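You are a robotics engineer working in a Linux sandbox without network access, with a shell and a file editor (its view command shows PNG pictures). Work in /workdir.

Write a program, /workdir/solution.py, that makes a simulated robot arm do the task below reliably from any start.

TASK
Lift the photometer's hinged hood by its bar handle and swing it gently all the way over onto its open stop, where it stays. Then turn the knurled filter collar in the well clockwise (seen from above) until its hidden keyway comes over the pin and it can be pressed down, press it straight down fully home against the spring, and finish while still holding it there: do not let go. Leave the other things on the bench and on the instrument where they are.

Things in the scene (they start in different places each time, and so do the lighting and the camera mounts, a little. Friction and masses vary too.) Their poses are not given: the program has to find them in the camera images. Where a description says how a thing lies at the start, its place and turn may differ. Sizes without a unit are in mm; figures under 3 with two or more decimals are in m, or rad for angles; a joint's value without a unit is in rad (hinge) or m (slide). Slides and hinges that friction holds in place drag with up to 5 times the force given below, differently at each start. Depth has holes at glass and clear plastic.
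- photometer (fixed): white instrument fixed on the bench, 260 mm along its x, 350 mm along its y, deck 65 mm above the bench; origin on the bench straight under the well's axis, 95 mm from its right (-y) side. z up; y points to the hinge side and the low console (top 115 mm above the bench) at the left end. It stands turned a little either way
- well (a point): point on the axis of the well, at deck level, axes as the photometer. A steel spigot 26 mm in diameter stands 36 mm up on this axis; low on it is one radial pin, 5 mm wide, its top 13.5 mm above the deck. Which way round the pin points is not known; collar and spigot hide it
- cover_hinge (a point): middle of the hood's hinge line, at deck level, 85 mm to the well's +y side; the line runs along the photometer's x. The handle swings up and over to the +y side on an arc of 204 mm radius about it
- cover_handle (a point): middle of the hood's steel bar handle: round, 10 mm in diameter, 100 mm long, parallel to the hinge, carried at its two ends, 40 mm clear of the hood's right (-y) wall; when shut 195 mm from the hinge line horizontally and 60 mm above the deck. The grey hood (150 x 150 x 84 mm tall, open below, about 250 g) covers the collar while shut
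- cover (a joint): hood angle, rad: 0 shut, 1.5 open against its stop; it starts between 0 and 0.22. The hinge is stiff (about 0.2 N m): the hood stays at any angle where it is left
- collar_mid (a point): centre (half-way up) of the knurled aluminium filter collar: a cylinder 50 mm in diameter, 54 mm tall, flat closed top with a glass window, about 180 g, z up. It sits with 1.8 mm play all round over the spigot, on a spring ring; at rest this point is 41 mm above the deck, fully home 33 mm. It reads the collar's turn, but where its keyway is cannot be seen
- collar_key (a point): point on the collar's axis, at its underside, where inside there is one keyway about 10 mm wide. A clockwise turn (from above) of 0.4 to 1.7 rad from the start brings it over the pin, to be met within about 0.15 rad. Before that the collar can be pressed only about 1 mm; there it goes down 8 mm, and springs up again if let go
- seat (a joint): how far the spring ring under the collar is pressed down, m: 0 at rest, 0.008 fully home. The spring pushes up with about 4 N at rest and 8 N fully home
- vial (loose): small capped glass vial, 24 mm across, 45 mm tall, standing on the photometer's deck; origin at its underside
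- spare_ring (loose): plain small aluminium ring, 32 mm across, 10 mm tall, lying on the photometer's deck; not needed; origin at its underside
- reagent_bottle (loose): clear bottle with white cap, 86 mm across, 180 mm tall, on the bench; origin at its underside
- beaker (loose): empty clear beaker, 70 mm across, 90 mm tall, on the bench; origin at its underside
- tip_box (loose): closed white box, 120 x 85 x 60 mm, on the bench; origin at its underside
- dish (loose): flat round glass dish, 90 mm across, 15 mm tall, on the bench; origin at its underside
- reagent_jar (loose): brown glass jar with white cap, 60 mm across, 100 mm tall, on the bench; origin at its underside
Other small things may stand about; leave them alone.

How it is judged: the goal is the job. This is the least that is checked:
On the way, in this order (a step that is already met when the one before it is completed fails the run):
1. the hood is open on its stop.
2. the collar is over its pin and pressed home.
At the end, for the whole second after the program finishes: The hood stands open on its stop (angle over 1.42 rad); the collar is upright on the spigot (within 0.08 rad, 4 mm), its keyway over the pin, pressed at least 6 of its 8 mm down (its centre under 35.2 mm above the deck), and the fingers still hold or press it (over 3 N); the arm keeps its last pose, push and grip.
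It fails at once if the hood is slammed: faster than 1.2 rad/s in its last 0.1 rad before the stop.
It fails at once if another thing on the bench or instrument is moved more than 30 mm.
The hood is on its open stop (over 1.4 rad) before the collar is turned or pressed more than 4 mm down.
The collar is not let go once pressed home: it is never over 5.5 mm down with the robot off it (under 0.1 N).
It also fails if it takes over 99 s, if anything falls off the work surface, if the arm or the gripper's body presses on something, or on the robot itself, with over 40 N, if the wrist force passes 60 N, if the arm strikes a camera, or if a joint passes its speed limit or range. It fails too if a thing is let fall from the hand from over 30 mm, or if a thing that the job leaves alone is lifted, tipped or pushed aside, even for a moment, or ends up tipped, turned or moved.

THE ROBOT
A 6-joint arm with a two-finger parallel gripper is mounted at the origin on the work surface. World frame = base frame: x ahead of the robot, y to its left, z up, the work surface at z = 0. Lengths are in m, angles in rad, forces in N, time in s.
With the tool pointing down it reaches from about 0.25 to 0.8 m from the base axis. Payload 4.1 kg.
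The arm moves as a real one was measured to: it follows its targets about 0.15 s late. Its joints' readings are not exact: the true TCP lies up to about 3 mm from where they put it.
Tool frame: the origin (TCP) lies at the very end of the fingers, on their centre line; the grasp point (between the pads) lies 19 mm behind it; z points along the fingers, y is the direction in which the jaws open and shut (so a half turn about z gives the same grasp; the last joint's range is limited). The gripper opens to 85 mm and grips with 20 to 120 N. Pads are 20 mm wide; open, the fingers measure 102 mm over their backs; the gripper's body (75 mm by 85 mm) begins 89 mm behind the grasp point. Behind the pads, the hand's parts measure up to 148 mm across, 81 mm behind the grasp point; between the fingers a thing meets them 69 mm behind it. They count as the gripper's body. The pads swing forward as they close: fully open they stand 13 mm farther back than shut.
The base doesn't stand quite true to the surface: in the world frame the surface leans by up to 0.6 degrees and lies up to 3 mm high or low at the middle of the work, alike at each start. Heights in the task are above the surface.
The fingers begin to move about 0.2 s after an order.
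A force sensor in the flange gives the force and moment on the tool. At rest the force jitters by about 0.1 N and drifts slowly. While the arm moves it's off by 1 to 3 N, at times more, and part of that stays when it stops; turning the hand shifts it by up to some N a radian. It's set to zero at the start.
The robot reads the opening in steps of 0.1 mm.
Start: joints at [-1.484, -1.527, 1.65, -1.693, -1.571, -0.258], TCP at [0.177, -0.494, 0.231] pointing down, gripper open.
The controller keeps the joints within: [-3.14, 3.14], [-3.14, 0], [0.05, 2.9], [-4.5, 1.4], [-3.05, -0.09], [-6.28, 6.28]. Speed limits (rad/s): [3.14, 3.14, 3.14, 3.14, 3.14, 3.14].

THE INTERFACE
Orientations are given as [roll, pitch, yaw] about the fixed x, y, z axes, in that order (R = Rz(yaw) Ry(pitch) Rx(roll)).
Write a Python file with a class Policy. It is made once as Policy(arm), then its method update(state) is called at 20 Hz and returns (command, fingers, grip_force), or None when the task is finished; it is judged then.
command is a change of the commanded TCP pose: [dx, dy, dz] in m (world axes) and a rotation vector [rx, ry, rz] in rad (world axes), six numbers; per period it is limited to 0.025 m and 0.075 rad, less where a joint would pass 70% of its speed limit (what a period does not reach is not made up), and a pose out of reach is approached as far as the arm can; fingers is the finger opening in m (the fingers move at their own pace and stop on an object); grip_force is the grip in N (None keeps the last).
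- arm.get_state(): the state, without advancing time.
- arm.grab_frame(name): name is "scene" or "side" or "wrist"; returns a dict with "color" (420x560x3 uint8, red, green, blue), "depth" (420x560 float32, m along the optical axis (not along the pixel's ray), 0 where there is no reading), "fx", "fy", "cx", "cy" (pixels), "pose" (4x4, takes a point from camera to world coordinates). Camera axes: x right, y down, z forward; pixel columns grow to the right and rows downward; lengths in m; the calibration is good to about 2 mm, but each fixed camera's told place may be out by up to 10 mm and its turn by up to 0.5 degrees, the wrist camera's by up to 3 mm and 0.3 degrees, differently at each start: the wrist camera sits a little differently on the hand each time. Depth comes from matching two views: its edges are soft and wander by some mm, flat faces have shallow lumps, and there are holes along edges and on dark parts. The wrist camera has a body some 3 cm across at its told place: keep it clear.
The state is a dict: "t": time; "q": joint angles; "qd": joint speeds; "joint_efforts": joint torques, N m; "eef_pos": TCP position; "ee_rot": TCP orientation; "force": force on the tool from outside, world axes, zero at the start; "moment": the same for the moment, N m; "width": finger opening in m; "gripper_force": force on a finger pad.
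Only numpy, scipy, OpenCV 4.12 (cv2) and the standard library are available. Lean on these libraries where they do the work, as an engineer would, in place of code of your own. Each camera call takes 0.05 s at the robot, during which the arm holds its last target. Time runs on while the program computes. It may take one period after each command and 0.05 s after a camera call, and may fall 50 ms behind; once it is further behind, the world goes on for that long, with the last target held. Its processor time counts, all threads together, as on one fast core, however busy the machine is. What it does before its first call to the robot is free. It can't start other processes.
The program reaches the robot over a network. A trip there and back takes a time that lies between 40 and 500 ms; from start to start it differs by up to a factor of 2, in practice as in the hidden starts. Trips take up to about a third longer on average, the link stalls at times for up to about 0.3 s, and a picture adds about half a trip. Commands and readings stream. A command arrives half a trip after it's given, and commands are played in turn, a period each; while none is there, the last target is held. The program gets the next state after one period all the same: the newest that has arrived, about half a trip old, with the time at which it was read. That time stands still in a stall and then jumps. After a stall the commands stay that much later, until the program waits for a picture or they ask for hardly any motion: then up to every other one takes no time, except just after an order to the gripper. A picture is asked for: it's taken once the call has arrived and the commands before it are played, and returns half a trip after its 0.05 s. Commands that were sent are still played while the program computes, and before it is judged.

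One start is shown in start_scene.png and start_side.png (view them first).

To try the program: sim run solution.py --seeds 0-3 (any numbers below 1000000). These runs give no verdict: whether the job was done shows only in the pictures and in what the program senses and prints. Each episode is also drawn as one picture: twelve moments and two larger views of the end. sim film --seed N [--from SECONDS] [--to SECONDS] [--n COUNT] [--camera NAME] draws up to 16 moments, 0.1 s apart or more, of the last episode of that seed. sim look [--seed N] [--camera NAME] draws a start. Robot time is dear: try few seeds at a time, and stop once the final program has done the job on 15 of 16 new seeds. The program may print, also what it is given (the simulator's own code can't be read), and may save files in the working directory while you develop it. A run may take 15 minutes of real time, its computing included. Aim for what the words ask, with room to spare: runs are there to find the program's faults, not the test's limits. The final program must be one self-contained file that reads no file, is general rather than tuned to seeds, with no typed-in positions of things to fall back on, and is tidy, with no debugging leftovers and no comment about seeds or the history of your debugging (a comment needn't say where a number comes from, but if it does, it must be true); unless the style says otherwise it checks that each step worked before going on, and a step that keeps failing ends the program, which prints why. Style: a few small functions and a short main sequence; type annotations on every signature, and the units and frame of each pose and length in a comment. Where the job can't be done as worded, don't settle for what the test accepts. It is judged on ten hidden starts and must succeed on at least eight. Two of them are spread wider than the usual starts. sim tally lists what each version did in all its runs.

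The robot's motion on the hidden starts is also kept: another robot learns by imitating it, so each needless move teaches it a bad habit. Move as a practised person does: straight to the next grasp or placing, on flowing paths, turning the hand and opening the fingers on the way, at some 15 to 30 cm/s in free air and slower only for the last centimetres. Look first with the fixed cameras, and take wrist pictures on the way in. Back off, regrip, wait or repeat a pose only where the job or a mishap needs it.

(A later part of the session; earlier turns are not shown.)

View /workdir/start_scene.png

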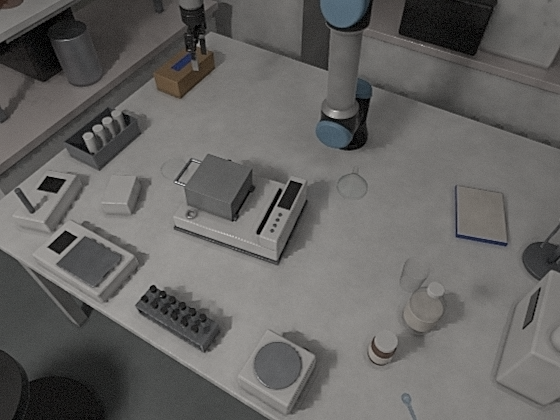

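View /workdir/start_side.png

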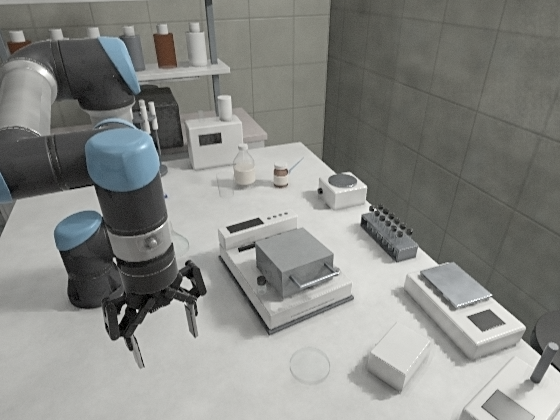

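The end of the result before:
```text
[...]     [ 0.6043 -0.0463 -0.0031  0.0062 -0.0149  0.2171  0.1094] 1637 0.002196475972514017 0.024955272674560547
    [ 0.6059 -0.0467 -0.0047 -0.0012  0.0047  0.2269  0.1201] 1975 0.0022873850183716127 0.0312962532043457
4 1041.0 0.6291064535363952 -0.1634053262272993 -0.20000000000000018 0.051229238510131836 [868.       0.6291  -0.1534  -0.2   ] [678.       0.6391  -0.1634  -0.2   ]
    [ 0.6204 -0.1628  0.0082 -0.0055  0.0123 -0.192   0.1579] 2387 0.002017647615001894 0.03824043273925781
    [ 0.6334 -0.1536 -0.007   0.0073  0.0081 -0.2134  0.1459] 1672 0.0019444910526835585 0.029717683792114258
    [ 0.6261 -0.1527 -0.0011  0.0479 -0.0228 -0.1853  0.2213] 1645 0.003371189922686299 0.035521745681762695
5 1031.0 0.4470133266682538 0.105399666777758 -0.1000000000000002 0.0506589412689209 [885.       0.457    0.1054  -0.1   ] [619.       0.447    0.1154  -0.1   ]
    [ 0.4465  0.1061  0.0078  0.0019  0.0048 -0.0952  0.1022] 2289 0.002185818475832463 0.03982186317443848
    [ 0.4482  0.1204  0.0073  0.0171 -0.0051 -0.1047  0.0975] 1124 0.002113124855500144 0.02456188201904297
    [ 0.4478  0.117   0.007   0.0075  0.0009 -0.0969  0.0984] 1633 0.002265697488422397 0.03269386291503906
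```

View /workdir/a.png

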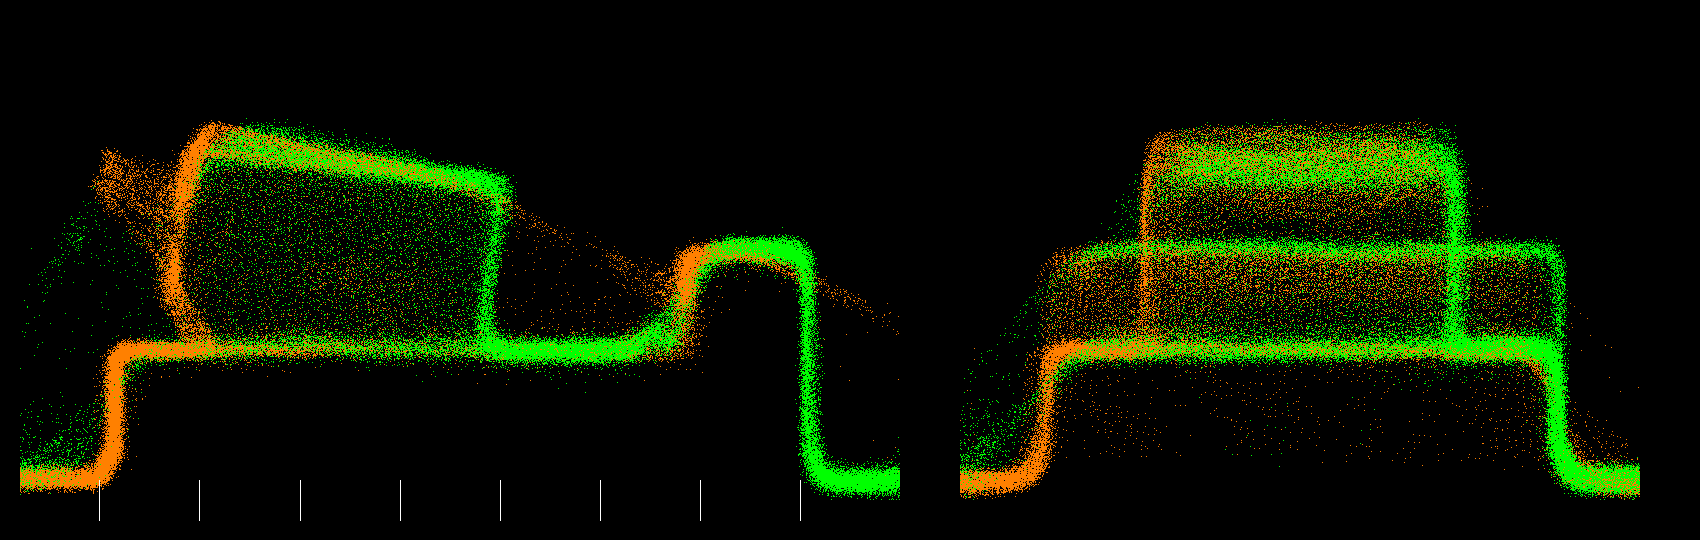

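```bash
cd /workdir; sed '/^if __name__/,$d' per.py > p1.py; cat >> p1.py <<'E'
import pickle,glob
R=Rotation
BAR=np.array([0,-.195,.06])
def ease(s): return s**3*(10-15*s+6*s*s)
class Policy:
    def __init__(s,arm):
        s.arm=arm;s.g=None;s.log=[];s.fr=[];s.w=.085;s.tag='';s.info={}
    def update(s,st):
        s.st=st
        if s.g is None:
            s.p=st['eef_pos'].copy();s.r=R.from_euler('xyz',st['ee_rot']);s.g=s.main()
        n=next(s.g,None)
        if n is None:
            pickle.dump((s.log,s.fr,s.info),open('data/run_%d.pkl'%len(glob.glob('data/run_*')),'wb'));return None
        c=np.r_[n[0]-s.p,(n[1]*s.r.inv()).as_rotvec()];s.p,s.r=n
        s.log.append(dict(st,cp=s.p.copy(),cr=s.r.as_matrix(),tag=s.tag,cw=s.w))
        return c,s.w,20
    def grab(s,n):
        f=s.arm.grab_frame(n);s.fr.append((f,s.arm.get_state()));return f
    def move(s,pts,r,T):
        pts=np.array([s.p,*pts]);r0=s.r;dr=(r*r0.inv()).as_rotvec();n=int(T*20)
        for i in range(1,n+1):
            e=ease(i/n);q=pts
            while len(q)>1:q=q[:-1]*(1-e)+q[1:]*e
            yield q[0],R.from_rotvec(dr*e)*r0
    def wait(s,T):
        for i in range(int(T*20)): yield s.p,s.r
    def hp(s,v,a,back=0):
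        B=R.from_euler('xyz',v[3:6]);tilt=.85*(1.5-a)/1.5
        r=B*R.from_euler('x',np.pi+tilt)
        return v[:3]+B.apply(HINGE+R.from_euler('x',-a).apply(BAR))+r.apply([0,0,.019-back]),r
    def main(s):
        P=cloud(s.grab('scene'),2);sc,x,y,yaw=coarse(P);P=P[np.hypot(P[:,0]-x,P[:,1]-y)<.33]
        v,n,e=fit(P,np.array([x,y,0,0,0,yaw,.11]));v[3:5]=0;print(v.round(4));s.w=.04
        p,r=s.hp(v,v[6],.1);s.tag='go'
        yield from s.move([p],r,max(1.6,np.linalg.norm(p-s.p)/.2))
        P=cloud(s.grab('wrist'),4);v,n,e=fit(P,v,(.025,.008,.004));print(v.round(4),n,e);s.info['v']=v
        a0=v[6];p,r=s.hp(v,a0);s.tag='in'
        yield from s.move([p],r,1.)
        s.w=.012;s.tag='close';yield from s.wait(.8);s.tag='swing'
        for i in range(1,61):
            yield s.hp(v,a0+(1.46-a0)*ease(i/60))
        s.tag='creep';yield from s.wait(.6);f0=s.st['force'].copy();a=1.46
        while a<1.56 and np.linalg.norm(s.st['force']-f0)<15:
            a+=.001;yield s.hp(v,a)
        print('a',a);yield from s.wait(.7);s.tag='rel'
        s.w=.04;yield from s.wait(.5)
        B=R.from_euler('xyz',v[3:6]);top=v[:3]+B.apply([0,0,DECK+.068]);up=np.array([0,0,1.])
        s.tag='over'
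        for i,x in enumerate(s.move([s.p+up*.08,top+up*.22,top+up*.05],B*R.from_euler('xz',[np.pi,-.75]),2.)):
            if i==18:s.w=.075
            yield x
        s.grab('wrist');yield from s.wait(.5);s.grab('wrist')
E
sim run p1.py --seeds 3; ls pics
```

```text
seed 3: ran (18.06 s, 0.17 s of it while the program computed)
  peaks (forces smoothed over 0.04 s; joint_speed as a share of its limit): {'wrist_N': 24.69, 'joint_speed': 0.28}
  printed:
    [ 0.5896 -0.1315  0.0014  0.      0.      0.0438  0.1733]
    [ 0.5872 -0.1276  0.0048  0.0009  0.0062  0.0507  0.1801] 1518 0.0006327860574804403
    a 1.5349999999999917
seed 3 drawn, picture: /workdir/pics/film_7_3.png
1 run
film_7_3.png
```

View /workdir/pics/film_7_3.png

```bash
cd /workdir; cat > lg.py <<'E'
import pickle,sys,numpy as np,cv2
from scipy.spatial.transform import Rotation as R
np.set_printoptions(precision=1,suppress=True,linewidth=200,floatmode='fixed',sign=' ')
log,fr,info=pickle.load(open(f'data/run_{sys.argv[1]}.pkl','rb'))
st=int(sys.argv[2]);tags=sys.argv[3:]
for i,l in enumerate(log):
    if i%st==0 and (not tags or l['tag'] in tags):
        print(i,l['tag'],'%.2f'%l['t'],l['cp']*1e3,(l['eef_pos']-l['cp'])*1e3,'F',l['force'],'M',l['moment']*10,'w%.1f %.1f g%.1f'%(l['cw']*1e3,l['width']*1e3,l['gripper_force']),'yaw %.3f %.3f'%(R.from_matrix(l['cr']).as_euler('xyz')[2],l['ee_rot'][2]))
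ims=[]
for f,s in fr[1:]:
    d=f['depth'];im=cv2.applyColorMap(np.clip((d-.15)/.35*255,0,255).astype('u1'),cv2.COLORMAP_TURBO);im[d==0]=0
    ims.append(np.vstack([f['color'][...,::-1],im]))
cv2.imwrite('a.png',np.hstack(ims))
E
python3 lg.py 0 2
```

View /workdir/a.png

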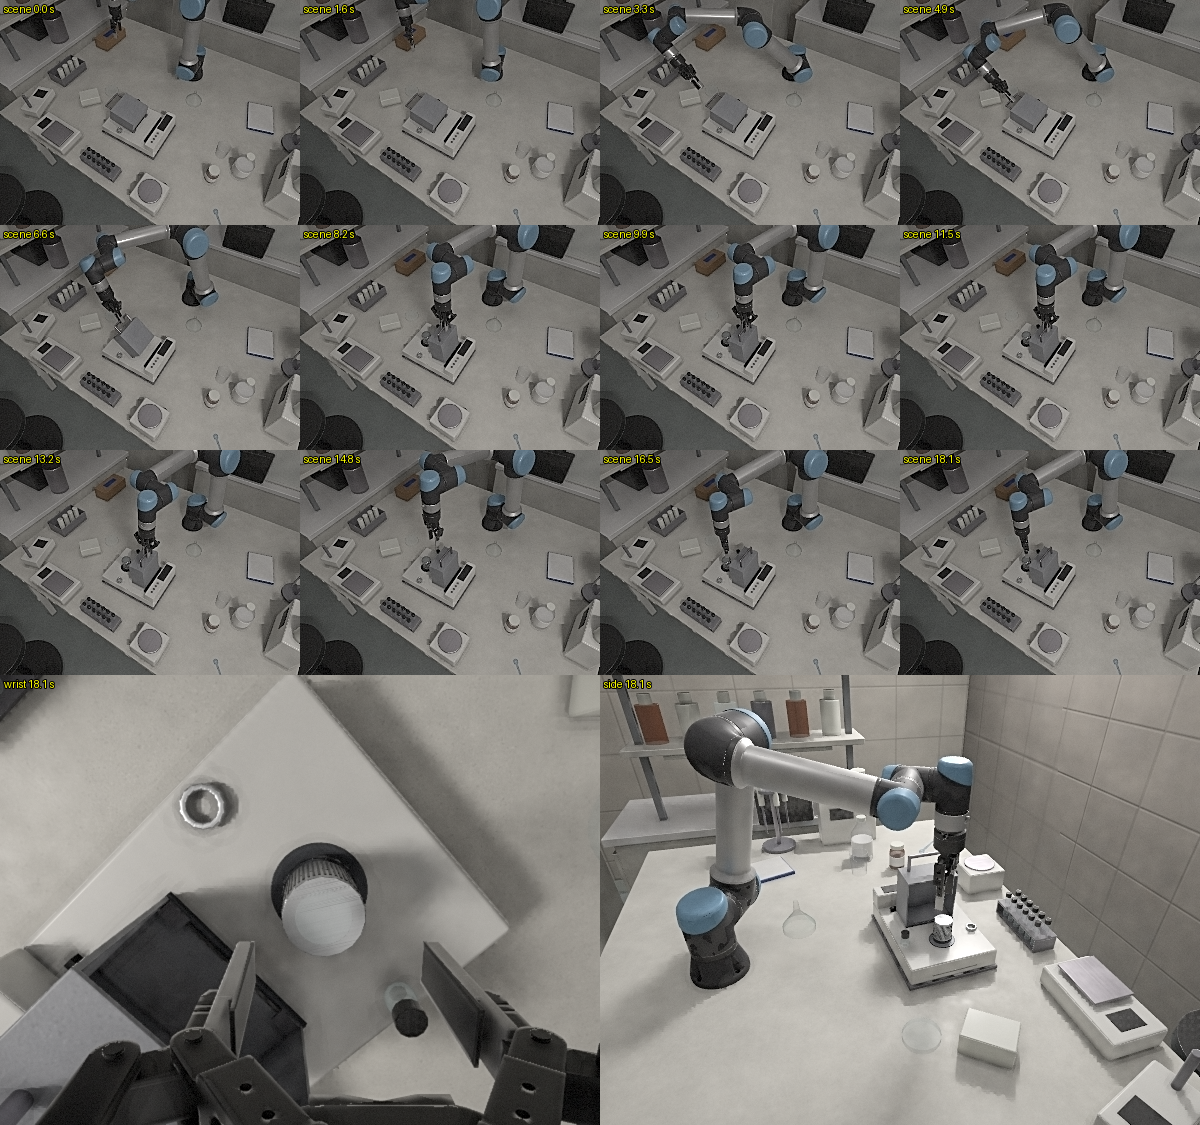

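```text
0 go 0.00 [ 177.5 -494.1  231.2] [-0.0 -0.0  0.0] F [ 0.0  0.0  0.0] M [-0.1  0.0  0.0] w40.0 85.4 g0.0 yaw -1.226 -1.226
2 go 0.46 [ 178.5 -493.6  231.1] [-1.1 -0.5  0.0] F [-0.0  0.2 -0.0] M [-0.0 -0.0 -0.0] w40.0 85.4 g0.0 yaw -1.223 -1.226
4 go 0.56 [ 182.0 -491.8  231.0] [-4.6 -2.3  0.1] F [ 0.0 -0.3 -0.0] M [-0.0  0.0 -0.0] w40.0 85.4 g0.0 yaw -1.213 -1.226
6 go 0.66 [ 189.1 -488.3  230.8] [-11.6  -5.8   0.3] F [ 0.1  0.1  0.0] M [-0.0  0.1 -0.0] w40.0 85.4 g0.0 yaw -1.192 -1.226
8 go 0.76 [ 200.3 -482.6  230.5] [-22.6 -11.4   0.7] F [-0.1 -0.1 -0.3] M [-0.1  0.1 -0.0] w40.0 85.4 g0.0 yaw -1.160 -1.225
10 go 0.86 [ 216.2 -474.6  230.0] [-37.0 -18.6   1.1] F [-0.3  0.1 -0.8] M [-0.2  0.4 -0.0] w40.0 73.2 g0.0 yaw -1.113 -1.221
12 go 0.96 [ 236.4 -464.4  229.3] [-53.4 -26.9   1.6] F [-0.6 -0.2 -0.6] M [-0.3  0.6 -0.1] w40.0 58.3 g0.0 yaw -1.053 -1.210
14 go 1.06 [ 260.9 -452.1  228.6] [-70.6 -35.5   2.2] F [-0.7 -0.0 -1.3] M [-0.5  0.8 -0.0] w40.0 43.2 g0.0 yaw -0.980 -1.189
16 go 1.16 [ 289.0 -438.0  227.7] [-87.3 -44.0   2.6] F [-0.6 -0.0 -0.7] M [-0.8  1.2 -0.0] w40.0 40.0 g0.0 yaw -0.894 -1.156
18 go 1.26 [ 319.9 -422.4  226.8] [-102.5  -51.8    3.1] F [-1.0 -1.0 -0.4] M [-1.3  1.4  0.0] w40.0 40.0 g0.0 yaw -0.799 -1.109
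20 go 1.36 [ 352.9 -405.8  225.8] [-115.3  -58.4    3.5] F [-1.3 -1.2  0.8] M [-1.8  1.7  0.1] w40.0 40.0 g0.0 yaw -0.697 -1.050
22 go 1.46 [ 386.9 -388.7  224.7] [-125.0  -63.4    3.7] F [-0.0 -0.5  0.0] M [-2.5  1.9  0.1] w40.0 40.0 g0.0 yaw -0.591 -0.977
24 go 1.56 [ 420.8 -371.7  223.7] [-131.2  -66.7    4.0] F [-1.7 -1.2 -0.6] M [-3.3  2.2  0.1] w40.0 40.0 g0.0 yaw -0.485 -0.892
26 go 1.66 [ 453.8 -355.1  222.7] [-133.5  -68.0    4.0] F [-1.8  0.6  0.7] M [-4.2  2.2  0.1] w40.0 40.0 g0.0 yaw -0.383 -0.798
28 go 1.76 [ 484.7 -339.5  221.7] [-131.9  -67.3    4.1] F [-0.9 -0.8  1.3] M [-5.2  2.3  0.1] w40.0 40.0 g0.0 yaw -0.288 -0.697
30 go 1.86 [ 512.8 -325.4  220.9] [-126.4  -64.6    4.0] F [-1.3 -1.5  0.6] M [-6.3  2.1  0.2] w40.0 40.0 g0.0 yaw -0.203 -0.592
32 go 1.96 [ 537.3 -313.1  220.1] [-117.3  -60.1    3.8] F [-0.2 -1.5  0.0] M [-7.3  1.9 -0.0] w40.0 40.0 g0.0 yaw -0.129 -0.487
34 go 2.05 [ 557.6 -302.9  219.5] [-107.6  -55.3    3.6] F [-2.7  0.1  0.3] M [-8.1  1.6 -0.1] w40.0 40.0 g0.0 yaw -0.069 -0.394
36 go 2.15 [ 573.4 -294.9  219.0] [-92.5 -47.6   3.2] F [-2.1  0.0  1.1] M [-8.9  1.1 -0.1] w40.0 40.0 g0.0 yaw -0.023 -0.299
38 go 2.26 [ 584.7 -289.2  218.7] [-73.5 -38.0   2.6] F [ 0.1 -0.0 -0.2] M [-9.7  0.6 -0.2] w40.0 40.0 g0.0 yaw 0.010 -0.207
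40 go 2.36 [ 591.7 -285.7  218.4] [-56.2 -29.2   2.0] F [-0.8  0.3 -0.1] M [-10.3   0.1  -0.4] w40.0 40.0 g0.0 yaw 0.031 -0.134
42 go 2.46 [ 595.2 -283.9  218.3] [-39.4 -20.6   1.4] F [-1.8 -0.4  1.4] M [-10.7  -0.2  -0.4] w40.0 40.0 g0.0 yaw 0.041 -0.075
44 go 2.56 [ 596.2 -283.4  218.3] [-24.6 -12.9   0.8] F [-1.7 -0.1  0.6] M [-11.1  -0.5  -0.3] w40.0 40.0 g0.0 yaw 0.044 -0.028
46 in 2.66 [ 596.2 -283.3  218.2] [-13.2  -7.1   0.4] F [-0.8 -0.3 -0.5] M [-11.3  -0.7  -0.3] w40.0 40.0 g0.0 yaw 0.044 0.005
48 in 3.18 [ 596.1 -281.5  216.5] [ 0.1 -2.0  1.8] F [-1.5 -0.6  0.4] M [-11.7  -0.3   0.1] w40.0 40.0 g0.0 yaw 0.044 0.044
50 in 3.28 [ 595.8 -275.9  211.2] [ 0.4 -7.5  7.1] F [-1.9 -0.7  0.3] M [-11.6  -0.4   0.1] w40.0 40.0 g0.0 yaw 0.044 0.044
52 in 3.38 [ 595.3 -266.3  202.2] [  0.9 -17.1  16.1] F [-1.9 -0.7  0.5] M [-11.6  -0.3   0.1] w40.0 40.0 g0.0 yaw 0.045 0.044
54 in 3.48 [ 594.7 -253.9  190.4] [  1.5 -29.1  27.4] F [-1.5 -0.7  0.5] M [-11.6  -0.4   0.3] w40.0 40.0 g0.0 yaw 0.047 0.044
56 in 3.58 [ 593.9 -240.3  177.6] [  2.2 -40.3  37.9] F [-2.3 -0.8  0.9] M [-11.5  -0.3   0.2] w40.0 40.0 g0.0 yaw 0.048 0.044
58 in 3.68 [ 593.3 -227.9  165.8] [  2.6 -47.1  44.2] F [-1.2 -1.2  1.5] M [-11.7  -0.4   0.0] w40.0 40.0 g0.0 yaw 0.049 0.044
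60 in 3.78 [ 592.8 -218.3  156.8] [  2.8 -47.5  44.5] F [-1.2 -1.3  1.7] M [-11.6  -0.4   0.2] w40.0 40.0 g0.0 yaw 0.050 0.045
62 in 3.88 [ 592.5 -212.7  151.5] [  2.5 -41.2  38.6] F [-1.6 -0.4  1.0] M [-11.6  -0.6   0.1] w40.0 40.0 g0.0 yaw 0.051 0.046
64 in 3.98 [ 592.4 -210.9  149.8] [  1.9 -30.1  28.2] F [-1.5 -1.3  1.0] M [-11.6  -0.5   0.1] w40.0 40.0 g0.0 yaw 0.051 0.048
66 close 4.08 [ 592.3 -210.8  149.7] [  1.2 -18.3  17.2] F [-2.0 -0.0  0.7] M [-11.4  -0.5   0.2] w12.0 40.0 g0.0 yaw 0.051 0.049
68 close 4.17 [ 592.3 -210.8  149.7] [ 0.6 -9.6  9.1] F [-1.1  0.1  0.2] M [-11.5  -0.6   0.0] w12.0 40.0 g0.0 yaw 0.051 0.050
70 close 4.28 [ 592.3 -210.8  149.7] [ 0.2 -3.3  3.2] F [-1.6 -0.0  0.4] M [-11.5  -0.5   0.1] w12.0 40.0 g0.0 yaw 0.051 0.051
72 close 4.38 [ 592.3 -210.8  149.7] [ 0.0 -0.9  1.0] F [-2.0 -0.8  0.6] M [-11.6  -0.5   0.1] w12.0 40.0 g0.0 yaw 0.051 0.051
74 close 4.48 [ 592.3 -210.8  149.7] [ 0.0 -0.2  0.3] F [-1.9 -0.5  1.0] M [-11.5  -0.5   0.1] w12.0 40.0 g0.0 yaw 0.051 0.051
76 close 4.58 [ 592.3 -210.8  149.7] [-0.0 -0.0  0.1] F [-2.0 -0.7  1.0] M [-11.6  -0.6   0.2] w12.0 27.9 g0.0 yaw 0.051 0.051
78 close 4.68 [ 592.3 -210.8  149.7] [-0.0 -0.0  0.0] F [-1.7 -0.5  1.0] M [-11.5  -0.6   0.1] w12.0 13.2 g0.0 yaw 0.051 0.051
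80 close 4.78 [ 592.3 -210.8  149.7] [-0.0 -0.0 -0.0] F [-1.7 -0.8  1.0] M [-11.5  -0.5   0.2] w12.0 12.1 g0.0 yaw 0.051 0.051
82 swing 4.88 [ 592.3 -210.8  149.7] [-0.0  0.0 -0.0] F [-2.1 -0.9  1.1] M [-11.5  -0.5   0.2] w12.0 12.1 g0.0 yaw 0.051 0.051
84 swing 4.98 [ 592.3 -210.6  150.0] [-0.0 -0.1 -0.3] F [-2.1 -0.5  0.8] M [-11.7  -0.6   0.2] w12.0 12.1 g0.0 yaw 0.051 0.051
86 swing 5.08 [ 592.3 -210.2  150.8] [ 0.0 -0.6 -1.1] F [-2.0 -0.9  0.9] M [-11.5  -0.6   0.1] w12.0 12.1 g0.0 yaw 0.051 0.051
88 swing 5.18 [ 592.3 -209.3  152.6] [ 0.0 -1.5 -2.9] F [-2.0 -0.5  0.8] M [-11.5  -0.6   0.2] w12.0 12.1 g0.0 yaw 0.051 0.051
90 swing 5.28 [ 592.2 -207.8  155.6] [ 0.1 -3.0 -5.8] F [-1.7 -0.7  0.5] M [-11.6  -0.6   0.2] w12.0 12.1 g0.0 yaw 0.051 0.051
92 swing 5.38 [ 592.1 -205.4  159.8] [ 0.2 -5.1 -9.7] F [-1.6 -0.8  0.7] M [-11.7  -0.5   0.1] w12.0 12.1 g0.0 yaw 0.051 0.051
94 swing 5.48 [ 592.0 -202.2  165.2] [  0.3  -7.9 -14.2] F [-1.7 -0.9  0.5] M [-11.7  -0.5   0.1] w12.0 12.1 g0.0 yaw 0.051 0.051
96 swing 5.58 [ 591.8 -197.9  171.9] [  0.4 -11.4 -19.3] F [-0.4 -1.9 -4.0] M [-22.4  -3.1  -1.5] w12.0 12.1 g1.8 yaw 0.051 0.051
98 swing 5.68 [ 591.6 -192.4  179.6] [  0.6 -15.4 -24.1] F [-0.8 -2.4 -3.5] M [-22.6  -3.2  -1.6] w12.0 12.1 g1.9 yaw 0.051 0.051
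100 swing 5.78 [ 591.3 -185.6  188.1] [  0.8 -19.9 -28.5] F [-0.5 -3.0 -4.0] M [-22.8  -2.9  -1.4] w12.0 12.1 g1.9 yaw 0.051 0.051
102 swing 5.88 [ 591.0 -177.4  197.2] [  1.0 -24.9 -32.1] F [-1.3 -2.4 -3.7] M [-23.4  -2.8  -1.2] w12.0 12.1 g2.1 yaw 0.051 0.051
104 swing 5.98 [ 590.5 -167.8  206.5] [  1.3 -30.3 -34.8] F [-1.1 -4.0 -2.3] M [-24.1  -2.8  -1.0] w12.0 12.1 g2.2 yaw 0.051 0.051
106 swing 6.08 [ 590.0 -156.9  215.6] [  1.6 -35.8 -36.2] F [-0.9 -5.7 -2.6] M [-24.7  -2.6  -0.8] w12.0 12.1 g2.4 yaw 0.051 0.051
108 swing 6.18 [ 589.5 -144.8  224.3] [  1.9 -41.3 -36.3] F [-0.3 -7.4 -0.4] M [-25.3  -2.4  -0.7] w12.0 12.1 g2.6 yaw 0.051 0.051
110 swing 6.28 [ 588.8 -131.6  232.1] [  2.2 -46.4 -35.1] F [-0.9 -7.6  1.2] M [-25.9  -2.2  -0.4] w12.0 12.1 g2.7 yaw 0.051 0.051
112 swing 6.38 [ 588.2 -117.8  238.9] [  2.5 -50.8 -32.6] F [-0.7 -7.9  1.9] M [-24.9  -1.9  -0.2] w12.0 12.1 g2.7 yaw 0.051 0.051
114 swing 6.48 [ 587.5 -103.6  244.5] [  2.7 -54.1 -29.2] F [-1.0 -7.7  2.7] M [-23.3  -2.2  -0.4] w12.0 12.1 g2.5 yaw 0.051 0.051
116 swing 6.58 [586.8 -89.3 248.9] [  2.9 -56.2 -24.9] F [-1.1 -6.5  2.8] M [-21.5  -2.3  -0.5] w12.0 12.1 g2.3 yaw 0.051 0.051
118 swing 6.68 [586.1 -75.4 251.9] [  3.0 -57.0 -20.2] F [-1.2 -5.4  2.3] M [-19.8  -2.6  -0.5] w12.0 12.1 g2.2 yaw 0.051 0.051
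120 swing 6.78 [585.5 -62.3 253.9] [  3.0 -56.3 -15.3] F [ 0.2 -5.5  2.0] M [-18.0  -3.0  -0.8] w12.0 12.1 g2.0 yaw 0.051 0.051
122 swing 6.88 [584.9 -50.1 254.8] [  2.9 -54.3 -10.7] F [-0.4 -5.2  1.6] M [-16.4  -3.5  -0.8] w12.0 12.1 g1.9 yaw 0.051 0.051
124 swing 6.98 [584.3 -39.2 255.0] [  2.8 -51.0  -6.5] F [ 0.3 -4.2  2.2] M [-15.0  -4.0  -0.9] w12.0 12.1 g1.8 yaw 0.051 0.051
126 swing 7.08 [583.8 -29.8 254.6] [  2.6 -46.6  -3.0] F [ 0.5 -4.3  2.2] M [-13.5  -4.3  -0.8] w12.0 12.1 g1.7 yaw 0.051 0.051
128 swing 7.18 [583.4 -21.9 254.0] [  2.4 -41.4  -0.3] F [-0.1 -3.7  2.0] M [-12.2  -4.7  -0.7] w12.0 12.1 g1.6 yaw 0.051 0.051
130 swing 7.28 [583.1 -15.6 253.2] [  2.1 -35.6   1.5] F [ 0.4 -4.0  2.0] M [-11.2  -4.7  -0.6] w12.0 12.1 g1.5 yaw 0.051 0.051
132 swing 7.38 [582.8 -10.9 252.5] [  1.8 -29.4   2.5] F [-0.1 -3.2  1.7] M [-10.2  -4.8  -0.6] w12.0 12.1 g1.4 yaw 0.051 0.051
134 swing 7.48 [582.7  -7.6 251.9] [  1.4 -23.2   2.8] F [ 0.3 -2.9  1.8] M [-9.4 -4.8 -0.5] w12.0 12.1 g1.4 yaw 0.051 0.051
136 swing 7.58 [582.6  -5.7 251.5] [  1.1 -17.3   2.6] F [ 0.2 -3.2  1.6] M [-8.7 -5.0 -0.2] w12.0 12.1 g1.3 yaw 0.051 0.051
138 swing 7.68 [582.5  -4.7 251.4] [  0.9 -11.9   2.2] F [-0.5 -2.7  1.9] M [-8.1 -5.0 -0.2] w12.0 12.1 g1.3 yaw 0.051 0.051
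140 swing 7.78 [582.5  -4.4 251.3] [ 0.6 -7.4  1.5] F [-0.3 -3.1  1.5] M [-7.7 -4.7 -0.2] w12.0 12.1 g1.2 yaw 0.051 0.051
142 creep 7.88 [582.5  -4.4 251.3] [ 0.4 -4.0  1.0] F [ 0.0 -2.9  2.1] M [-7.4 -4.6 -0.0] w12.0 12.1 g1.2 yaw 0.051 0.051
144 creep 7.98 [582.5  -4.4 251.3] [ 0.3 -2.0  0.6] F [-0.4 -2.6  1.6] M [-7.2 -4.5 -0.1] w12.0 12.1 g1.2 yaw 0.051 0.051
146 creep 8.08 [582.5  -4.4 251.3] [ 0.2 -0.9  0.4] F [-0.1 -2.8  1.6] M [-7.2 -4.3 -0.1] w12.0 12.1 g1.2 yaw 0.051 0.051
148 creep 8.18 [582.5  -4.4 251.3] [ 0.2 -0.5  0.3] F [-0.1 -3.2  1.7] M [-7.2 -4.2 -0.1] w12.0 12.1 g1.2 yaw 0.051 0.051
150 creep 8.28 [582.5  -4.4 251.3] [ 0.2 -0.4  0.3] F [-0.1 -2.6  1.7] M [-7.3 -4.1 -0.1] w12.0 12.1 g1.2 yaw 0.051 0.051
152 creep 8.38 [582.5  -4.4 251.3] [ 0.2 -0.3  0.3] F [-0.4 -3.0  1.7] M [-7.3 -4.2 -0.1] w12.0 12.1 g1.2 yaw 0.051 0.050
154 creep 8.48 [582.5  -4.2 251.3] [ 0.2 -0.5  0.3] F [-0.2 -2.9  1.6] M [-7.2 -4.2 -0.2] w12.0 12.1 g1.2 yaw 0.051 0.050
156 creep 8.58 [582.5  -3.9 251.2] [ 0.3 -0.9  0.4] F [-0.3 -2.9  1.7] M [-7.1 -4.1 -0.1] w12.0 12.1 g1.2 yaw 0.051 0.050
158 creep 8.68 [582.5  -3.5 251.1] [ 0.3 -1.3  0.5] F [-0.3 -2.6  1.6] M [-7.2 -4.1 -0.2] w12.0 12.1 g1.2 yaw 0.051 0.050
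160 creep 8.78 [582.4  -3.1 251.0] [ 0.3 -1.7  0.6] F [-0.3 -2.8  1.7] M [-7.3 -4.1 -0.2] w12.0 12.1 g1.2 yaw 0.051 0.050
162 creep 8.88 [582.4  -2.7 251.0] [ 0.3 -1.8  0.6] F [-0.4 -3.1  1.7] M [-7.3 -4.2 -0.1] w12.0 12.1 g1.2 yaw 0.051 0.050
164 creep 8.98 [582.4  -2.3 250.9] [ 0.3 -1.8  0.6] F [ 0.2 -3.0  1.8] M [-7.1 -4.3  0.0] w12.0 12.1 g1.2 yaw 0.051 0.050
166 creep 9.08 [582.4  -2.0 250.8] [ 0.3 -1.8  0.6] F [-0.0 -2.3  1.5] M [-7.0 -4.0 -0.1] w12.0 12.1 g1.2 yaw 0.051 0.050
168 creep 9.18 [582.4  -1.6 250.7] [ 0.3 -1.9  0.6] F [-0.3 -2.9  1.5] M [-7.2 -3.8 -0.0] w12.0 12.1 g1.2 yaw 0.051 0.050
170 creep 9.28 [582.3  -1.2 250.6] [ 0.3 -1.9  0.6] F [-0.4 -2.9  1.8] M [-7.0 -4.0 -0.0] w12.0 12.1 g1.2 yaw 0.051 0.050
172 creep 9.38 [582.3  -0.8 250.5] [ 0.3 -1.8  0.6] F [-0.5 -2.7  1.6] M [-7.1 -3.8 -0.1] w12.0 12.1 g1.2 yaw 0.051 0.050
174 creep 9.48 [582.3  -0.5 250.5] [ 0.3 -1.8  0.6] F [-0.6 -2.8  2.2] M [-7.0 -3.9  0.0] w12.0 12.1 g1.1 yaw 0.051 0.050
176 creep 9.58 [582.3  -0.1 250.4] [ 0.3 -1.8  0.6] F [-0.2 -2.7  2.0] M [-7.0 -3.9 -0.0] w12.0 12.1 g1.1 yaw 0.051 0.050
178 creep 9.68 [ 582.3    0.3  250.3] [ 0.3 -1.8  0.6] F [-0.4 -2.6  1.7] M [-7.1 -3.8 -0.0] w12.0 12.1 g1.2 yaw 0.051 0.050
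180 creep 9.78 [ 582.2    0.7  250.2] [ 0.3 -1.8  0.6] F [-0.4 -2.6  1.9] M [-7.0 -3.7 -0.1] w12.0 12.1 g1.2 yaw 0.051 0.050
182 creep 9.88 [ 582.2    1.1  250.1] [ 0.3 -1.8  0.6] F [-0.3 -2.9  2.2] M [-7.0 -3.7 -0.1] w12.0 12.1 g1.1 yaw 0.051 0.050
184 creep 9.98 [ 582.2    1.4  250.0] [ 0.3 -1.8  0.6] F [-0.4 -3.0  2.0] M [-6.9 -3.8 -0.0] w12.0 12.1 g1.1 yaw 0.051 0.050
186 creep 10.08 [ 582.2    1.8  249.9] [ 0.3 -1.8  0.6] F [-0.5 -2.5  1.8] M [-6.8 -3.7 -0.0] w12.0 12.1 g1.1 yaw 0.051 0.050
188 creep 10.18 [ 582.2    2.2  249.9] [ 0.3 -1.8  0.7] F [-0.3 -2.5  2.2] M [-6.7 -3.8 -0.1] w12.0 12.1 g1.1 yaw 0.051 0.050
190 creep 10.28 [ 582.1    2.6  249.8] [ 0.3 -1.8  0.6] F [-0.5 -3.0  2.1] M [-6.8 -3.5  0.0] w12.0 12.1 g1.2 yaw 0.051 0.050
192 creep 10.38 [ 582.1    2.9  249.7] [ 0.3 -1.9  0.6] F [-0.5 -2.8  1.7] M [-6.9 -3.4 -0.1] w12.0 12.1 g1.1 yaw 0.051 0.050
194 creep 10.48 [ 582.1    3.3  249.6] [ 0.3 -1.8  0.7] F [-0.9 -2.7  1.8] M [-6.7 -3.5 -0.1] w12.0 12.1 g1.1 yaw 0.051 0.050
196 creep 10.58 [ 582.1    3.7  249.5] [ 0.3 -1.9  0.7] F [-0.2 -2.5  1.9] M [-6.7 -3.5  0.0] w12.0 12.1 g1.1 yaw 0.051 0.050
198 creep 10.68 [ 582.1    4.1  249.4] [ 0.3 -1.8  0.7] F [-0.5 -2.6  1.6] M [-6.6 -3.7  0.0] w12.0 12.1 g1.1 yaw 0.051 0.050
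200 creep 10.78 [ 582.1    4.4  249.3] [ 0.3 -1.8  0.7] F [-0.6 -2.6  1.6] M [-6.8 -3.4 -0.1] w12.0 12.1 g1.1 yaw 0.051 0.050
202 creep 10.88 [ 582.0    4.8  249.2] [ 0.3 -1.8  0.7] F [-0.4 -2.7  1.8] M [-6.7 -3.4 -0.1] w12.0 12.1 g1.1 yaw 0.051 0.050
204 creep 10.98 [ 582.0    5.2  249.1] [ 0.3 -1.8  0.7] F [-0.3 -2.6  2.0] M [-6.5 -3.4  0.1] w12.0 12.1 g1.1 yaw 0.051 0.050
206 creep 11.08 [ 582.0    5.6  249.0] [ 0.3 -1.8  0.7] F [-0.1 -2.4  1.6] M [-6.5 -3.5 -0.1] w12.0 12.1 g1.1 yaw 0.051 0.050
208 creep 11.18 [ 582.0    5.9  248.9] [ 0.3 -1.8  0.7] F [-0.2 -2.2  2.0] M [-6.4 -3.6 -0.0] w12.0 12.1 g1.1 yaw 0.051 0.051
210 creep 11.28 [ 582.0    6.3  248.8] [ 0.3 -1.8  0.7] F [-0.6 -2.6  1.6] M [-6.6 -3.3 -0.0] w12.0 12.1 g1.1 yaw 0.051 0.050
212 creep 11.38 [ 581.9    6.7  248.7] [ 0.3 -1.8  0.7] F [-0.6 -2.4  1.8] M [-6.4 -3.2  0.1] w12.0 12.1 g1.1 yaw 0.051 0.050
214 creep 11.48 [ 581.9    7.1  248.6] [ 0.3 -1.8  0.7] F [-1.0 -2.6  1.5] M [-6.4 -3.3 -0.0] w12.0 12.1 g1.1 yaw 0.051 0.050
216 creep 11.58 [ 581.9    7.4  248.5] [ 0.3 -2.0  0.7] F [-1.0 -4.1  2.4] M [-11.4  -3.0   0.0] w12.0 12.1 g2.0 yaw 0.051 0.050
218 creep 11.68 [ 581.9    7.8  248.4] [ 0.3 -2.2  0.8] F [-1.0 -6.2  2.9] M [-16.7  -2.6   0.0] w12.0 12.1 g2.9 yaw 0.051 0.050
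220 creep 11.78 [ 581.9    8.2  248.3] [ 0.4 -2.5  0.9] F [-1.0 -8.0  3.6] M [-22.4  -2.3   0.1] w12.0 12.1 g3.8 yaw 0.051 0.050
222 creep 11.88 [ 581.8    8.5  248.2] [ 0.4 -2.7  1.0] F [ -1.0 -10.0   4.4] M [-28.6  -1.8   0.1] w12.0 12.1 g4.9 yaw 0.051 0.050
224 creep 11.98 [ 581.8    8.9  248.1] [ 0.4 -3.0  1.0] F [ -0.9 -11.8   4.7] M [-34.4  -1.3   0.1] w12.0 12.1 g5.9 yaw 0.051 0.050
226 creep 12.08 [ 581.8    9.3  248.0] [ 0.4 -3.3  1.1] F [ -1.4 -13.9   5.6] M [-40.1  -1.0   0.0] w12.0 12.1 g6.9 yaw 0.051 0.049
228 creep 12.18 [ 581.8    9.7  247.9] [ 0.5 -3.5  1.2] F [ -1.6 -16.0   6.3] M [-45.8  -0.5   0.2] w12.0 12.1 g7.9 yaw 0.051 0.049
230 creep 12.28 [ 581.8    9.7  247.9] [ 0.5 -3.4  1.2] F [ -1.5 -18.0   6.9] M [-51.6  -0.1   0.2] w12.0 12.1 g8.9 yaw 0.051 0.049
232 creep 12.38 [ 581.8    9.7  247.9] [ 0.5 -3.3  1.2] F [ -1.7 -19.9   7.7] M [-57.5   0.4   0.2] w12.0 12.1 g9.9 yaw 0.051 0.049
234 creep 12.48 [ 581.8    9.7  247.9] [ 0.5 -3.2  1.2] F [ -2.0 -21.8   8.2] M [-63.3   1.0   0.1] w12.0 12.1 g10.8 yaw 0.051 0.049
236 creep 12.58 [ 581.8    9.7  247.9] [ 0.5 -3.2  1.2] F [ -1.9 -22.9   8.3] M [-66.6   1.0   0.0] w12.0 12.1 g11.4 yaw 0.051 0.049
238 creep 12.68 [ 581.8    9.7  247.9] [ 0.5 -3.1  1.2] F [ -2.0 -23.3   8.3] M [-67.3   1.1   0.1] w12.0 12.1 g11.6 yaw 0.051 0.048
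240 creep 12.78 [ 581.8    9.7  247.9] [ 0.5 -3.1  1.2] F [ -2.0 -23.4   8.4] M [-67.5   1.2   0.0] w12.0 12.1 g11.6 yaw 0.051 0.048
242 creep 12.88 [ 581.8    9.7  247.9] [ 0.5 -3.1  1.2] F [ -1.9 -23.2   8.3] M [-67.6   1.1   0.1] w12.0 12.1 g11.6 yaw 0.051 0.048
244 rel 12.98 [ 581.8    9.7  247.9] [ 0.5 -3.1  1.1] F [ -1.9 -23.3   8.6] M [-67.6   1.1   0.1] w40.0 12.1 g11.6 yaw 0.051 0.048
246 rel 13.07 [ 581.8    9.7  247.9] [ 0.5 -3.1  1.2] F [ -2.3 -23.4   8.3] M [-67.5   1.2   0.1] w40.0 12.1 g11.6 yaw 0.051 0.048
248 rel 13.18 [ 581.8    9.7  247.9] [ 0.5 -3.1  1.1] F [ -1.9 -23.3   8.7] M [-67.5   1.1   0.1] w40.0 12.1 g11.6 yaw 0.051 0.048
250 rel 13.28 [ 581.8    9.7  247.9] [ 0.5 -3.1  1.2] F [ -2.0 -23.5   8.7] M [-67.6   1.2   0.1] w40.0 12.1 g11.6 yaw 0.051 0.048
252 rel 13.38 [ 581.8    9.7  247.9] [ 0.4 -2.2  1.0] F [-1.0 -2.4  3.1] M [-5.0 -0.8  0.0] w40.0 16.8 g1.0 yaw 0.051 0.049
254 over 13.48 [ 581.8    9.7  248.2] [-0.0 -0.2 -0.2] F [-1.5 -0.4  0.0] M [ 0.4  0.0 -0.0] w40.0 31.7 g0.0 yaw 0.050 0.050
256 over 13.57 [ 581.8    9.6  249.9] [-0.0 -0.0 -2.0] F [-1.8 -0.0 -0.2] M [ 0.3  0.1 -0.1] w40.0 40.0 g0.0 yaw 0.044 0.051
258 over 13.68 [ 581.8    9.4  254.2] [-0.0  0.3 -6.3] F [-1.5 -0.3 -0.1] M [ 0.3  0.1  0.0] w40.0 40.0 g0.0 yaw 0.031 0.051
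260 over 13.78 [ 581.8    8.3  261.3] [ -0.1   1.3 -13.3] F [-1.7 -0.5 -0.2] M [ 0.2  0.1 -0.1] w40.0 40.0 g0.0 yaw 0.007 0.051
262 over 13.88 [ 582.0    5.6  271.0] [ -0.2   4.1 -22.5] F [-1.7 -0.2 -0.5] M [ 0.3  0.1 -0.0] w40.0 40.0 g0.0 yaw -0.027 0.049
264 over 13.98 [582.2  -0.1 282.4] [ -0.5   9.7 -31.8] F [-2.1  0.1 -0.9] M [ 0.3  0.0  0.0] w40.0 40.0 g0.0 yaw -0.072 0.042
266 over 14.08 [582.7  -9.6 294.1] [ -0.9  18.8 -39.2] F [-2.5  0.6 -1.0] M [ 0.5  0.1 -0.0] w40.0 40.0 g0.0 yaw -0.126 0.028
268 over 14.18 [583.3 -23.1 304.1] [ -1.5  31.0 -42.2] F [-1.9  0.4 -1.0] M [ 0.5  0.1 -0.0] w40.0 40.0 g0.0 yaw -0.187 0.004
270 over 14.28 [584.1 -40.1 310.6] [ -2.0  44.9 -39.2] F [-1.1  0.8 -1.0] M [ 0.8  0.2 -0.1] w40.0 40.0 g0.0 yaw -0.254 -0.030
272 over 14.38 [584.9 -59.0 311.6] [ -2.6  57.9 -29.2] F [-1.5  1.1 -0.1] M [ 0.9  0.1  0.1] w75.0 40.0 g0.0 yaw -0.324 -0.074
274 over 14.48 [585.8 -78.0 306.1] [ -2.9  67.3 -12.5] F [-1.3  1.3 -1.3] M [ 1.0  0.0 -0.1] w75.0 40.0 g0.0 yaw -0.394 -0.127
276 over 14.58 [586.6 -95.0 294.0] [-3.0 71.0  9.0] F [-1.0  0.4  0.2] M [ 0.8  0.1 -0.0] w75.0 40.0 g0.0 yaw -0.461 -0.188
278 over 14.68 [ 587.2 -108.5  276.5] [-2.8 68.0 32.5] F [-1.7  0.4  0.2] M [ 0.5  0.1 -0.1] w75.0 40.0 g0.0 yaw -0.523 -0.254
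280 over 14.78 [ 587.6 -117.9  255.6] [-2.3 59.1 54.0] F [-1.3  0.2  0.3] M [ 0.3  0.1 -0.0] w75.0 44.8 g0.0 yaw -0.577 -0.323
282 over 14.88 [ 587.9 -123.6  234.3] [-1.8 46.5 69.8] F [-2.1  0.2  1.3] M [-0.2  0.0 -0.0] w75.0 59.6 g0.0 yaw -0.622 -0.392
284 over 14.98 [ 588.0 -126.4  215.3] [-1.1 32.7 77.1] F [-0.8  0.1  0.7] M [-0.5 -0.2 -0.0] w75.0 74.1 g0.0 yaw -0.656 -0.458
286 over 15.08 [ 588.0 -127.4  200.9] [-0.5 20.4 74.6] F [-1.6 -0.8  0.6] M [-0.6  0.0  0.0] w75.0 74.9 g0.0 yaw -0.679 -0.519
288 over 15.18 [ 588.1 -127.7  192.1] [-0.1 11.1 63.5] F [-0.5  0.6  1.1] M [-0.6 -0.1 -0.0] w75.0 74.9 g0.0 yaw -0.693 -0.573
290 over 15.28 [ 588.1 -127.7  188.3] [  0.1   5.2  46.8] F [-1.6 -0.4 -0.4] M [-0.5 -0.2 -0.1] w75.0 74.9 g0.0 yaw -0.698 -0.617
292 over 15.38 [ 588.1 -127.7  187.7] [  0.1   2.0  29.1] F [ 0.0  0.5 -0.4] M [-0.3 -0.1 -0.1] w75.0 74.9 g0.0 yaw -0.699 -0.651
294 over 15.85 [ 588.1 -127.7  187.7] [-0.0  0.0  0.2] F [-0.4  0.1  0.1] M [-0.2 -0.1  0.0] w75.0 74.9 g0.0 yaw -0.699 -0.699
296 over 15.95 [ 588.1 -127.7  187.7] [-0.0  0.0  0.1] F [-0.4  0.1  0.3] M [-0.1 -0.1 -0.0] w75.0 74.9 g0.0 yaw -0.699 -0.699
298 over 16.05 [ 588.1 -127.7  187.7] [-0.0  0.0  0.0] F [-0.3 -0.1  0.1] M [-0.1 -0.1 -0.1] w75.0 74.9 g0.0 yaw -0.699 -0.699
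300 over 16.15 [ 588.1 -127.7  187.7] [-0.0  0.0 -0.0] F [-0.1  0.1  0.2] M [-0.1 -0.1 -0.0] w75.0 74.9 g0.0 yaw -0.699 -0.699
302 over 16.24 [ 588.1 -127.7  187.7] [-0.0 -0.0  0.0] F [-0.1  0.1 -0.1] M [-0.1 -0.1 -0.0] w75.0 74.9 g0.0 yaw -0.699 -0.699
```

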